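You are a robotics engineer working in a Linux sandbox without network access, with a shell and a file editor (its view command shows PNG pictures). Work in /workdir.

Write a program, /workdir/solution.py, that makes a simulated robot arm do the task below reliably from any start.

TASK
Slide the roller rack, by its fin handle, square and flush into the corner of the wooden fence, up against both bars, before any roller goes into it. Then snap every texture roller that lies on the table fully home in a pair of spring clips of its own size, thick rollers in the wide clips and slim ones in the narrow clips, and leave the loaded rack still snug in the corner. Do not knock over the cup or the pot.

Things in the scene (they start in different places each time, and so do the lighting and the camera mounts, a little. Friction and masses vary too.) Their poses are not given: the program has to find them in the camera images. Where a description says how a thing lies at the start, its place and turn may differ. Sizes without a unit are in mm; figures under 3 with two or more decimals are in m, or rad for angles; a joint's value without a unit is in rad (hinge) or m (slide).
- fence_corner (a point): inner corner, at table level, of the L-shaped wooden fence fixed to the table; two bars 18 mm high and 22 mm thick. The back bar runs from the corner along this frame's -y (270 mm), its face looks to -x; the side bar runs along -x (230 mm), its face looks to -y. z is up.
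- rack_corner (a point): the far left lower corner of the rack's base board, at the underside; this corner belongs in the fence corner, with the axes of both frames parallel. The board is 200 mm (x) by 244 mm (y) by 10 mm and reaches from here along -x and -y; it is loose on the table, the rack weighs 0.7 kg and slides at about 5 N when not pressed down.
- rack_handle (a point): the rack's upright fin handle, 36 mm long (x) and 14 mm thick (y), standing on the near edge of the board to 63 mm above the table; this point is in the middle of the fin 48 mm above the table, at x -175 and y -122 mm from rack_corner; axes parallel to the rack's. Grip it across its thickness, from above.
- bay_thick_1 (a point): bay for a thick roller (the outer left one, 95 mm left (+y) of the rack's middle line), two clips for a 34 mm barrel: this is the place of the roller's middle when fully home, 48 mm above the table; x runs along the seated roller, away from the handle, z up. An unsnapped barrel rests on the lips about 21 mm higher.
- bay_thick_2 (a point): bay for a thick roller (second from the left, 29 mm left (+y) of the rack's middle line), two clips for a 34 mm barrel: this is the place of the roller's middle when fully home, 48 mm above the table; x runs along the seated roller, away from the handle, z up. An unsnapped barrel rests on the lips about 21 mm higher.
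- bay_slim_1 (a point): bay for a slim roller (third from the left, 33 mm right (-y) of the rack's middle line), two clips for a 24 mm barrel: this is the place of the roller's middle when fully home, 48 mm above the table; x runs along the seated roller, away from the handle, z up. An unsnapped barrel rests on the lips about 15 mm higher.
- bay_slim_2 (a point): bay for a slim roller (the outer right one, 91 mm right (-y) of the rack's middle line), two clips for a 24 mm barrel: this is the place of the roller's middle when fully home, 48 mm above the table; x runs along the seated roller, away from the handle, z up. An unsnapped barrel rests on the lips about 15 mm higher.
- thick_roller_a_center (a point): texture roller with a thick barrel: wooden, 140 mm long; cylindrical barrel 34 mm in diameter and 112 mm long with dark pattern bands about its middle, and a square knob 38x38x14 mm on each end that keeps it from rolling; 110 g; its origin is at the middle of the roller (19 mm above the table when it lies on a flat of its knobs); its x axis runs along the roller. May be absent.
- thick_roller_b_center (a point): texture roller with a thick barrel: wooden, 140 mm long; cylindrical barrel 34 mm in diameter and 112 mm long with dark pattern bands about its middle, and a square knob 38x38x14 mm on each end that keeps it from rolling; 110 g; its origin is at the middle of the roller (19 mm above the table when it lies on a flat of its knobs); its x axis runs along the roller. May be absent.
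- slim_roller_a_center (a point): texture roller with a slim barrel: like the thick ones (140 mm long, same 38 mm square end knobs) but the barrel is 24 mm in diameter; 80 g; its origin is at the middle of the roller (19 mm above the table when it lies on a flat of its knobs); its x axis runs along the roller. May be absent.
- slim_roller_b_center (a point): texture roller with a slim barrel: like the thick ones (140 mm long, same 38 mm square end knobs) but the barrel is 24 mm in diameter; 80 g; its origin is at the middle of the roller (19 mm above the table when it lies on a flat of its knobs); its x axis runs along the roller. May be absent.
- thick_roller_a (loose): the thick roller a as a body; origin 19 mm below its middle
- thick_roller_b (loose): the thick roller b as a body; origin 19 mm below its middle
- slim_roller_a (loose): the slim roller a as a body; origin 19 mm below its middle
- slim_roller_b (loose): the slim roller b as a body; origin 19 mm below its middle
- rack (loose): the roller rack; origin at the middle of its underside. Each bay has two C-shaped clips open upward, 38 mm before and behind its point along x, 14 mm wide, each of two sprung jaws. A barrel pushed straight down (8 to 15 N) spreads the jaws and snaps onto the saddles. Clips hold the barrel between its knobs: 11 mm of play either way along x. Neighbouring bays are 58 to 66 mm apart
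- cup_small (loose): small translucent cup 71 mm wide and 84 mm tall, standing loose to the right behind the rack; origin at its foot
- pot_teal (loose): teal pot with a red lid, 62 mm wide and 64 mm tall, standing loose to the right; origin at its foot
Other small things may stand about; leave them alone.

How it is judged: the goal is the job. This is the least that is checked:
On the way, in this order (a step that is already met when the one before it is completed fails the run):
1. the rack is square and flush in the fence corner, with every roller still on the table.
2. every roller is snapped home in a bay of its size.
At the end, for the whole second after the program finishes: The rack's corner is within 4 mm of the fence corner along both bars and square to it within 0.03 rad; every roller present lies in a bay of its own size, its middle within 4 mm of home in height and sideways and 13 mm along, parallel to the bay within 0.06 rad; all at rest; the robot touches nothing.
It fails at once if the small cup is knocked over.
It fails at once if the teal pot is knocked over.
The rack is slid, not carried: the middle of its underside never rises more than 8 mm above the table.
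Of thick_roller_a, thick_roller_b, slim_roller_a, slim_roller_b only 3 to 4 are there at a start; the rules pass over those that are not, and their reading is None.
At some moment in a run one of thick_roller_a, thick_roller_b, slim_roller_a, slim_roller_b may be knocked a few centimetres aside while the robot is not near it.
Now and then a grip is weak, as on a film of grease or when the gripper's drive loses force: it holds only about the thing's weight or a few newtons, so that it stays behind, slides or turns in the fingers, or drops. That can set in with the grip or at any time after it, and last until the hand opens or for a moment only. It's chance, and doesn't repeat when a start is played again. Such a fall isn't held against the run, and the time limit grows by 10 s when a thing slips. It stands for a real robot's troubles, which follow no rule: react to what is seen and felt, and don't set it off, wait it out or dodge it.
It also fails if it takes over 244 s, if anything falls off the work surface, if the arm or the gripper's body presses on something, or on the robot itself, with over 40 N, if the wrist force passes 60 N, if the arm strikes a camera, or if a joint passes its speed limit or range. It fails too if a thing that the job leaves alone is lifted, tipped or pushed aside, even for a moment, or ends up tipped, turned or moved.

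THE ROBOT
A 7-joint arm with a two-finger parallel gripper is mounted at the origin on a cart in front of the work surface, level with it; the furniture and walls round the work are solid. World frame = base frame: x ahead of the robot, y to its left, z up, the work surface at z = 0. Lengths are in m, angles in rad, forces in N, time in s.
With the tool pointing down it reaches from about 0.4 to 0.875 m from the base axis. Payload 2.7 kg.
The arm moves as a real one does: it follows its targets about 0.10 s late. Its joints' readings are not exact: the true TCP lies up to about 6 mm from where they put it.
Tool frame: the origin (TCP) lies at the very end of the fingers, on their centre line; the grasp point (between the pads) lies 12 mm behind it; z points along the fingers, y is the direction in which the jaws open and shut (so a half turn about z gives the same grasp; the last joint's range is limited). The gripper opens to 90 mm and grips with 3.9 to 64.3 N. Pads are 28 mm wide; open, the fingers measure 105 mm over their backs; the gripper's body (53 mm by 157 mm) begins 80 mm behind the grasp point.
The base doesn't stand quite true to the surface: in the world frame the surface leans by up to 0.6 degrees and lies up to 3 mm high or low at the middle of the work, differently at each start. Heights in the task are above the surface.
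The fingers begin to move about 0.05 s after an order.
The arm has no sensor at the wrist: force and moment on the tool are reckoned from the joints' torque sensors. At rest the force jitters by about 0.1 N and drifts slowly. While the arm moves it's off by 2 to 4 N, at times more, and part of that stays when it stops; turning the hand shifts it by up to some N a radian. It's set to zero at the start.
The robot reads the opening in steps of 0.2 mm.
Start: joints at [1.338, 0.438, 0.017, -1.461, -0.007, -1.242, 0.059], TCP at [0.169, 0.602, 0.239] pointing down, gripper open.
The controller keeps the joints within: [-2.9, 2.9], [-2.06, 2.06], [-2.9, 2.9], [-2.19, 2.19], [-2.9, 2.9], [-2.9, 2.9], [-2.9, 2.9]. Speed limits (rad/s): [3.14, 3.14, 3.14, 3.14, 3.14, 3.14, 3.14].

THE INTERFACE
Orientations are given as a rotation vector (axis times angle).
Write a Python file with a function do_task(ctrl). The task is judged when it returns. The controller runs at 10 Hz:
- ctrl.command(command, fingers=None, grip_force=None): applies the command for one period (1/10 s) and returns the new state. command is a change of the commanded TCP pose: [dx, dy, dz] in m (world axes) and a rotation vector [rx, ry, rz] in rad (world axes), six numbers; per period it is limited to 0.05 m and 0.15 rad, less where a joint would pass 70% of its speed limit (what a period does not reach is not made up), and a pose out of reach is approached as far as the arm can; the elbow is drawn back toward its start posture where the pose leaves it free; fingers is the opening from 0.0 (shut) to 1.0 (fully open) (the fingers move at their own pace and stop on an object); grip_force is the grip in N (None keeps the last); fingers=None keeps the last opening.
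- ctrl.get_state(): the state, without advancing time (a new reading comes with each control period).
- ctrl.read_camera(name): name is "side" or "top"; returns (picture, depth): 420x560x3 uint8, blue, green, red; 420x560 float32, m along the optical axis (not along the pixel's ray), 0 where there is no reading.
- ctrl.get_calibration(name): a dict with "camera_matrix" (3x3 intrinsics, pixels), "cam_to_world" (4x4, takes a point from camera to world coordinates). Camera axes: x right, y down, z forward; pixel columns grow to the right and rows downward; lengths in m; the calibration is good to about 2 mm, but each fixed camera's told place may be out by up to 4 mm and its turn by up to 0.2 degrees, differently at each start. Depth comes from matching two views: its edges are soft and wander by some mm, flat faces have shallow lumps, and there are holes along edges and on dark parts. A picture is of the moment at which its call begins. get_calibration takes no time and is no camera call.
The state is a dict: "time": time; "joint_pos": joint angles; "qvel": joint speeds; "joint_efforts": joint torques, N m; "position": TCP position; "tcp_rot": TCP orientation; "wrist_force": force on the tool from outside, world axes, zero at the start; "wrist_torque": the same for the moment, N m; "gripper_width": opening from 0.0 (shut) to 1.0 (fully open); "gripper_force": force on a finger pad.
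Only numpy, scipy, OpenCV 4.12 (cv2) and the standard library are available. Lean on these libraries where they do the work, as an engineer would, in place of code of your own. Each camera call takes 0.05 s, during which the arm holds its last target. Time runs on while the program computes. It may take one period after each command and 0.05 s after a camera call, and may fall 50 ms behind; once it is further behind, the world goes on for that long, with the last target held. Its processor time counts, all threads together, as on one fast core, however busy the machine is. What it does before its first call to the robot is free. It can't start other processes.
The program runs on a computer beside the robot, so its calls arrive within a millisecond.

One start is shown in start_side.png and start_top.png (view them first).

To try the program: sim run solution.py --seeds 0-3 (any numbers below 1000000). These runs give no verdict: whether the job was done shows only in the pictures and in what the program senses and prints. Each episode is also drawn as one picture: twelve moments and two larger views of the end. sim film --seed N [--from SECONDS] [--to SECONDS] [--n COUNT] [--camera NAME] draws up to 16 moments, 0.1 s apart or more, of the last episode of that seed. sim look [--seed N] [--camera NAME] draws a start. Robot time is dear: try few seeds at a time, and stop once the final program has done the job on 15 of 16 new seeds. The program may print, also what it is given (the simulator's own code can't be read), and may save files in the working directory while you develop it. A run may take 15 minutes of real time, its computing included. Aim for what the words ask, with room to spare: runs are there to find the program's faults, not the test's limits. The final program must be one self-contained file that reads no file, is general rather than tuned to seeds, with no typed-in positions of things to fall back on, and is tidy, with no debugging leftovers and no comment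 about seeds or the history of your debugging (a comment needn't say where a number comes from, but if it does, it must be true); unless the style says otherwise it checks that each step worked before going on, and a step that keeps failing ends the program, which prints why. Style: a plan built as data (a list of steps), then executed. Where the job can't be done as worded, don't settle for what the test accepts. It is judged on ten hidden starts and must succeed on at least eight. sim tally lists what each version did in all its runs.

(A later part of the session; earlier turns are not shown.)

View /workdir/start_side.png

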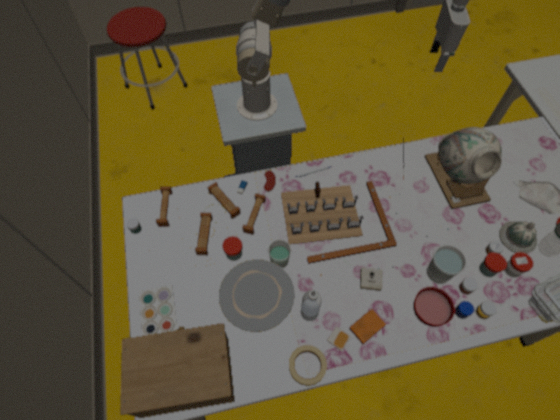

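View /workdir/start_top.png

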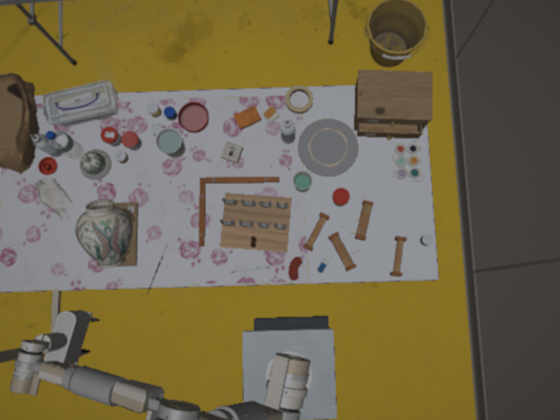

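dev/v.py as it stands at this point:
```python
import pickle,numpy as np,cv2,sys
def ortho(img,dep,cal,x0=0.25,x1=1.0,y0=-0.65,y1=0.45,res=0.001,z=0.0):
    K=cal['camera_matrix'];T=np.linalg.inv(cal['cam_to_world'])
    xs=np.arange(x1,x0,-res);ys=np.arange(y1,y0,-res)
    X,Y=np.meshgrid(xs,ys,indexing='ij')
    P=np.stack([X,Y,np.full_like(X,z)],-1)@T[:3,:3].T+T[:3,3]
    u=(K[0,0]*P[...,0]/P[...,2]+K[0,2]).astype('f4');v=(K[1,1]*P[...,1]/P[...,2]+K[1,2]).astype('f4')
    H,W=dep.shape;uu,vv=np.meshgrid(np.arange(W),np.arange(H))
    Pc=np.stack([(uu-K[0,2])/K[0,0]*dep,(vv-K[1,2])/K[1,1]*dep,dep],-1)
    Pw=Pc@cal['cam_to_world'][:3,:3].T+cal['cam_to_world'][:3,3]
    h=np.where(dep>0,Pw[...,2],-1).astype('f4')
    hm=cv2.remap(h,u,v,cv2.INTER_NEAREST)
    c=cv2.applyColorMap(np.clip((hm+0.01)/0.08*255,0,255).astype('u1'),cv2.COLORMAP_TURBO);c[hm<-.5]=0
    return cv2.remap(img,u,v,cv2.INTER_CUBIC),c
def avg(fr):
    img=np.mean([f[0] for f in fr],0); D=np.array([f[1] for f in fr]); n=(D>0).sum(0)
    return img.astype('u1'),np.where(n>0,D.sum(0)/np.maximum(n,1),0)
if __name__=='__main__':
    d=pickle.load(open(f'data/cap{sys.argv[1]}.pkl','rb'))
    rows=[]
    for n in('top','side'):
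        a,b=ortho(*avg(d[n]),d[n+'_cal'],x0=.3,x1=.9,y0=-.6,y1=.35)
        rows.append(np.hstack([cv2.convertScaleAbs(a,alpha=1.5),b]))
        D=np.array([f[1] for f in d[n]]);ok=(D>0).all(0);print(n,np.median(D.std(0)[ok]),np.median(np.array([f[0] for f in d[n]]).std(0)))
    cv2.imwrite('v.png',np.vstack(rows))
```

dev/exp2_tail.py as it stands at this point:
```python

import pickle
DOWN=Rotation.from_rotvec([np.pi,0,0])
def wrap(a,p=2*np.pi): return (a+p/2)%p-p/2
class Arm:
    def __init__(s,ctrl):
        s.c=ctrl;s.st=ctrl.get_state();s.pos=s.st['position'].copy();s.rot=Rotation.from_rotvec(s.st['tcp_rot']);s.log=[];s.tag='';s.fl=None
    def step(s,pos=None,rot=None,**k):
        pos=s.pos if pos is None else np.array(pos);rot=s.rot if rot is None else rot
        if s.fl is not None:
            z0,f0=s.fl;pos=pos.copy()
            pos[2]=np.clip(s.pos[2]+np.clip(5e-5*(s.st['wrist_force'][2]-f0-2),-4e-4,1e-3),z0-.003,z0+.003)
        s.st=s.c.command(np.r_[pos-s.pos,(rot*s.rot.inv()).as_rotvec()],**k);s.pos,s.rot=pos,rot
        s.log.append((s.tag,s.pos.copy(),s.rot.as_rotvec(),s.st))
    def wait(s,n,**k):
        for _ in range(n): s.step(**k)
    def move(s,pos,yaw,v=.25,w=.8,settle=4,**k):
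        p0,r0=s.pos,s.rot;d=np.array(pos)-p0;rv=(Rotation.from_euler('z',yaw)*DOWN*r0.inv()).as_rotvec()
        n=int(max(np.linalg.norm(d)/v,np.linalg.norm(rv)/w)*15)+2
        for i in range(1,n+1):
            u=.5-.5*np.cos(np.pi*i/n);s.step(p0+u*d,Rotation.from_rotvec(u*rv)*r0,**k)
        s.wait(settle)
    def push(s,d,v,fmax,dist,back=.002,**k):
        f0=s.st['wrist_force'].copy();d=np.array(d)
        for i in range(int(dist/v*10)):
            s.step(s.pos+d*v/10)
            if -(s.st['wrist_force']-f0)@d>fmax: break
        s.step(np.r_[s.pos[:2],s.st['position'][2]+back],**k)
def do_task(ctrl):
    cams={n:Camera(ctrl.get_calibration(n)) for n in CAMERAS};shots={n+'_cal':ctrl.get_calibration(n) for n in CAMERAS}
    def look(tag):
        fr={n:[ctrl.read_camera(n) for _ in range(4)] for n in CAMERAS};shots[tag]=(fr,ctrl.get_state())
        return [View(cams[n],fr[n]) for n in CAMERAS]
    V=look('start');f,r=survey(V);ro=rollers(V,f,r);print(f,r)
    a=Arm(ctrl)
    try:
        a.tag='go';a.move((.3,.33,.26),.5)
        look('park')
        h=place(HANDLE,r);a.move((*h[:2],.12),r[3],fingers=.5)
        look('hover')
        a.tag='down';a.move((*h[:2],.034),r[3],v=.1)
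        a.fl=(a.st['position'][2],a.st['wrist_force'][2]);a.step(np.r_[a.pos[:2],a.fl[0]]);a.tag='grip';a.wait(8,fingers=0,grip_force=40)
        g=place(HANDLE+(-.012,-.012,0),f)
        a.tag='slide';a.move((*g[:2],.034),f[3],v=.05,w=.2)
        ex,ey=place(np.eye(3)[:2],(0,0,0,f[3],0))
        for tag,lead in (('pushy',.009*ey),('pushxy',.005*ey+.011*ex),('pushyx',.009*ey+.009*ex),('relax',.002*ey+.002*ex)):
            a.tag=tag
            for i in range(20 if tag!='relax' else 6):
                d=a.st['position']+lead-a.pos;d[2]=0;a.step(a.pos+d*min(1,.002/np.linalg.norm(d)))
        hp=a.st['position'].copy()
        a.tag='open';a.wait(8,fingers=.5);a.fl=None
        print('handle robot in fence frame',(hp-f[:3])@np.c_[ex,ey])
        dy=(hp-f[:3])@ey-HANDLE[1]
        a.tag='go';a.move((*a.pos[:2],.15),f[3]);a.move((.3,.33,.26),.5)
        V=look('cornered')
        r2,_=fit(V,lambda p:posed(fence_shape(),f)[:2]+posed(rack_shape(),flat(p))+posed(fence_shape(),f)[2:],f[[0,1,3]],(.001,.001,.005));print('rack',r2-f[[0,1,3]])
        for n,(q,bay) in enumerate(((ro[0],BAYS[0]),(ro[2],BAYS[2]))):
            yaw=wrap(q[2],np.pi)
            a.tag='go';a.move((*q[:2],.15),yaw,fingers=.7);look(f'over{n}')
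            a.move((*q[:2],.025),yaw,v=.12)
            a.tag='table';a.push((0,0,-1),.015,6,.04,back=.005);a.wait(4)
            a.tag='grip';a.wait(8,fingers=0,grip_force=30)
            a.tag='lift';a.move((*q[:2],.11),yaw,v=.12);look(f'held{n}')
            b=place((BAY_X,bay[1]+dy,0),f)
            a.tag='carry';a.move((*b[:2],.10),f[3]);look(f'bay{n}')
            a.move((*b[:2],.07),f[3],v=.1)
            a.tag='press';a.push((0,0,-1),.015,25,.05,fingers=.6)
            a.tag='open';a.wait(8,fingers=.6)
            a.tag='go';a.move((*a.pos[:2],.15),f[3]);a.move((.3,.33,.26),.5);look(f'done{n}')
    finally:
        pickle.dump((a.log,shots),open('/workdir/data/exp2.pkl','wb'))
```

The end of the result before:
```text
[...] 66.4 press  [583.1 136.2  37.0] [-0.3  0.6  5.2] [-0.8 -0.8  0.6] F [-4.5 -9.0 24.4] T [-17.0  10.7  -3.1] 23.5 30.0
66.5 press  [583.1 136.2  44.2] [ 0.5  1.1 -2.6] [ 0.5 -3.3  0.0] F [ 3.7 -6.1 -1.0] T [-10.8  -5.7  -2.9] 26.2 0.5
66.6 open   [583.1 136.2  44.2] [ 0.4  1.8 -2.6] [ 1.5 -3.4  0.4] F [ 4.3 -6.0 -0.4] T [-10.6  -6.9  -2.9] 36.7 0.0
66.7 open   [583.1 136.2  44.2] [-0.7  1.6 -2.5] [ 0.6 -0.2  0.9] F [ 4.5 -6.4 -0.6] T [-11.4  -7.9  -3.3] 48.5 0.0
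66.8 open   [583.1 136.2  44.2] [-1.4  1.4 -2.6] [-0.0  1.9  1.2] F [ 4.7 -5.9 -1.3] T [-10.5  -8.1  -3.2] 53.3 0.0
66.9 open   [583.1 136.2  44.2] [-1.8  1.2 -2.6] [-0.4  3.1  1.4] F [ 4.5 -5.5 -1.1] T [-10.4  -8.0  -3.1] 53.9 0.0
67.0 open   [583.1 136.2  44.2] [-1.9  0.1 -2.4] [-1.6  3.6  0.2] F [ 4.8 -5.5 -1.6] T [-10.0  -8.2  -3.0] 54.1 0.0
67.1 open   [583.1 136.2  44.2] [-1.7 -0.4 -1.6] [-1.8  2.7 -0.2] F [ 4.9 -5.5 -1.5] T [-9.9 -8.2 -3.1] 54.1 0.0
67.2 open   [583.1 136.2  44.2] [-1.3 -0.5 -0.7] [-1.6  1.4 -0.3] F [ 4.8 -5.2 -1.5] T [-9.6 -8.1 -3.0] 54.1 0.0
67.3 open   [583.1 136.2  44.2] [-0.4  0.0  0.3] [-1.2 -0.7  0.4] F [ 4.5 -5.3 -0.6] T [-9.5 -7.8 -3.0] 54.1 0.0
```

```bash
cd /workdir; rm data/exp2.pkl; python3 - <<'E'
s=open('dev/exp2_tail.py').read()
head=s[:s.index("        for n,(q,bay) in enumerate")]
head=head.replace("shots[tag]=(fr,ctrl.get_state())","pickle.dump((fr,ctrl.get_state(),shots),open(f'/workdir/data/s{K}_{tag}.pkl','wb'))")
head=head.replace("    def look(tag):","    import os;K=len([x for x in os.listdir('/workdir/data') if x.endswith('_start.pkl')])\n    def look(tag):")
head=head.replace("        look('park')\n","").replace("        look('hover')\n","").replace("-f0-2)","-f0-5)").replace("z0-.003,z0+.003","z0-.003,z0+.002")
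head=head.replace("(('pushy',.009*ey),('pushxy',.005*ey+.011*ex),('pushyx',.009*ey+.009*ex),('relax',.002*ey+.002*ex))","(('pushy',.008*ey),('pushxy',.004*ey+.010*ex),('pushyx',.006*ey+.006*ex),('relax',.001*ey+.001*ex))").replace("20 if tag!='relax' else 6","14 if tag!='relax' else 8")
tail='''        ro=[q for q in ro if q[3]<.02]; th=[q for q in ro if q[3]>.0125]; sl=[q for q in ro if q[3]<=.0125]
        jobs=[[(th[0],-.027,0,0,'seat'),(th[1],-.093,0,0,'perch'),(sl[0],-.184,0,0,'drop'),(sl[1],-.26,0,.5,'drop')],
              [(sl[0],-.027,0,0,'drop'),(sl[1],-.213,0,0,'seat'),(th[0],-.125,0,.1,'drop'),(th[1],-.17,-.01,1.2,'drop')]][K%2]
        for n,(q,by,bx,dyaw,how) in enumerate(jobs):
            yaw=wrap(q[2],np.pi)
            a.tag='go';a.move((*q[:2],.15),yaw,fingers=.65,v=.4,w=1.2);look(f'over{n}')
            a.move((*q[:2],.022),yaw,v=.15)
            a.tag='table';a.push((0,0,-1),.015,6,.04,back=.005);a.wait(4);tz=a.pos[2]-.005
            a.tag='grip';a.wait(6,fingers=0,grip_force=30)
            a.tag='lift';a.move((*q[:2],.102+tz),yaw,v=.15,settle=0);a.move((.49,-.08,.102+tz),f[3],v=.3);look(f'held{n}')
            b=place((BAY_X+bx,by+dy,0),f)
            a.tag='carry';a.move((*b[:2],.102+tz),f[3]+dyaw);look(f'bay{n}')
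            a.tag='press'
            if how!='drop':
                a.move((*b[:2],.07+tz),f[3],v=.1);a.push((0,0,-1),.015,22 if how=='seat' else 3,.05,fingers=.6)
            a.tag='open';a.wait(6,fingers=.6)
            a.tag='go';a.move((*a.pos[:2],.16),f[3]+dyaw,settle=0);a.move((.3,.33,.26),.5,v=.4,w=1.2);look(f'done{n}')
    finally:
        pickle.dump((a.log,None),open(f'/workdir/data/s{K}_log.pkl','wb'))
'''
open('dev/exp3.py','w').write(open('dev/p1.py').read()+head+tail)
E
sim run dev/exp3.py --seeds 3-3 | grep -v '^       ';sim run dev/exp3.py --seeds 1-1| grep -v '^       '
cat > dev/v4.py <<'E'
import sys;sys.path.insert(0,'dev')
from v import *
for K in (0,1):
  rows=[]
  for tag in ('cornered','done1','done3'):
    fr,st,cal=pickle.load(open(f'data/s{K}_{tag}.pkl','rb'));r=[]
    for n in('top','side'):
        a,b=ortho(*avg(fr[n]),cal[n+'_cal'],x0=.42,x1=.76,y0=-.08,y1=.38,z=.03)
        r+=[cv2.convertScaleAbs(a,alpha=1.5),b]
    rows.append(np.hstack(r))
  cv2.imwrite(f'v_{K}.png',np.vstack(rows))
rows=[]
for K in(0,1):
  for t in('held','bay','over'):
    r=[]
    for i in(0,2):
      fr,st,cal=pickle.load(open(f'data/s{K}_{t}{i}.pkl','rb'));p=st['position']
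      for n in('top','side'):
        a,b=ortho(*avg(fr[n]),cal[n+'_cal'],x0=p[0]-.15,x1=p[0]+.15,y0=p[1]-.15,y1=p[1]+.15,z=p[2] if t!='over' else .02)
        r.append(cv2.convertScaleAbs(a[:299,:299],alpha=1.5))
    rows.append(np.hstack(r))
cv2.imwrite('v.png',np.vstack(rows))
E
python3 dev/v4.py
```

View /workdir/v_0.png

View /workdir/v_1.png

View /workdir/v.png

```text
seed 3: stopped at 21.07 s: the program stopped with an error, or used up its computing time (21.07 s, 1.38 s of it while the program computed)
  peaks (forces smoothed over 0.04 s; joint_speed as a share of its limit): {'wrist_N': 33.67, 'joint_speed': 0.13}
  printed:
    Traceback (most recent call last):
      File "/workdir/dev/exp3.py", line 242, in do_task
    IndexError: list index out of range
      stop 0.30018586
    [ 0.70249302  0.30495903  0.         -0.10236232  0.        ] [ 0.64061979  0.26687588  0.         -0.01141831  0.        ]
    handle robot in fence frame [-0.17568261 -0.1155144 ]
    rack [0.00019023 0.00190698 0.00210419]
seed 3 drawn, picture: /workdir/pics/film_11_3.png
1 run
seed 1: ran (100.58 s, 1.78 s of it while the program computed)
  peaks (forces smoothed over 0.04 s; joint_speed as a share of its limit): {'wrist_N': 32.93, 'joint_speed': 0.45}
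  printed:
    [0.67773497 0.33744531 0.         0.15983956 0.        ] [0.6430689  0.2597104  0.         0.11534521 0.        ]
    handle robot in fence frame [-0.17508623 -0.12092772]
    rack [ 1.17078141e-05  1.99687973e-03 -2.22998312e-04]
seed 1 drawn, picture: /workdir/pics/film_12_1.png
1 run
Traceback (most recent call last):
  File "/workdir/dev/v4.py", line 6, in <module>
    fr,st,cal=pickle.load(open(f'data/s{K}_{tag}.pkl','rb'));r=[]
                          ~~~~^^^^^^^^^^^^^^^^^^^^^^^^^^^^^
FileNotFoundError: [Errno 2] No such file or directory: 'data/s0_done1.pkl'
```

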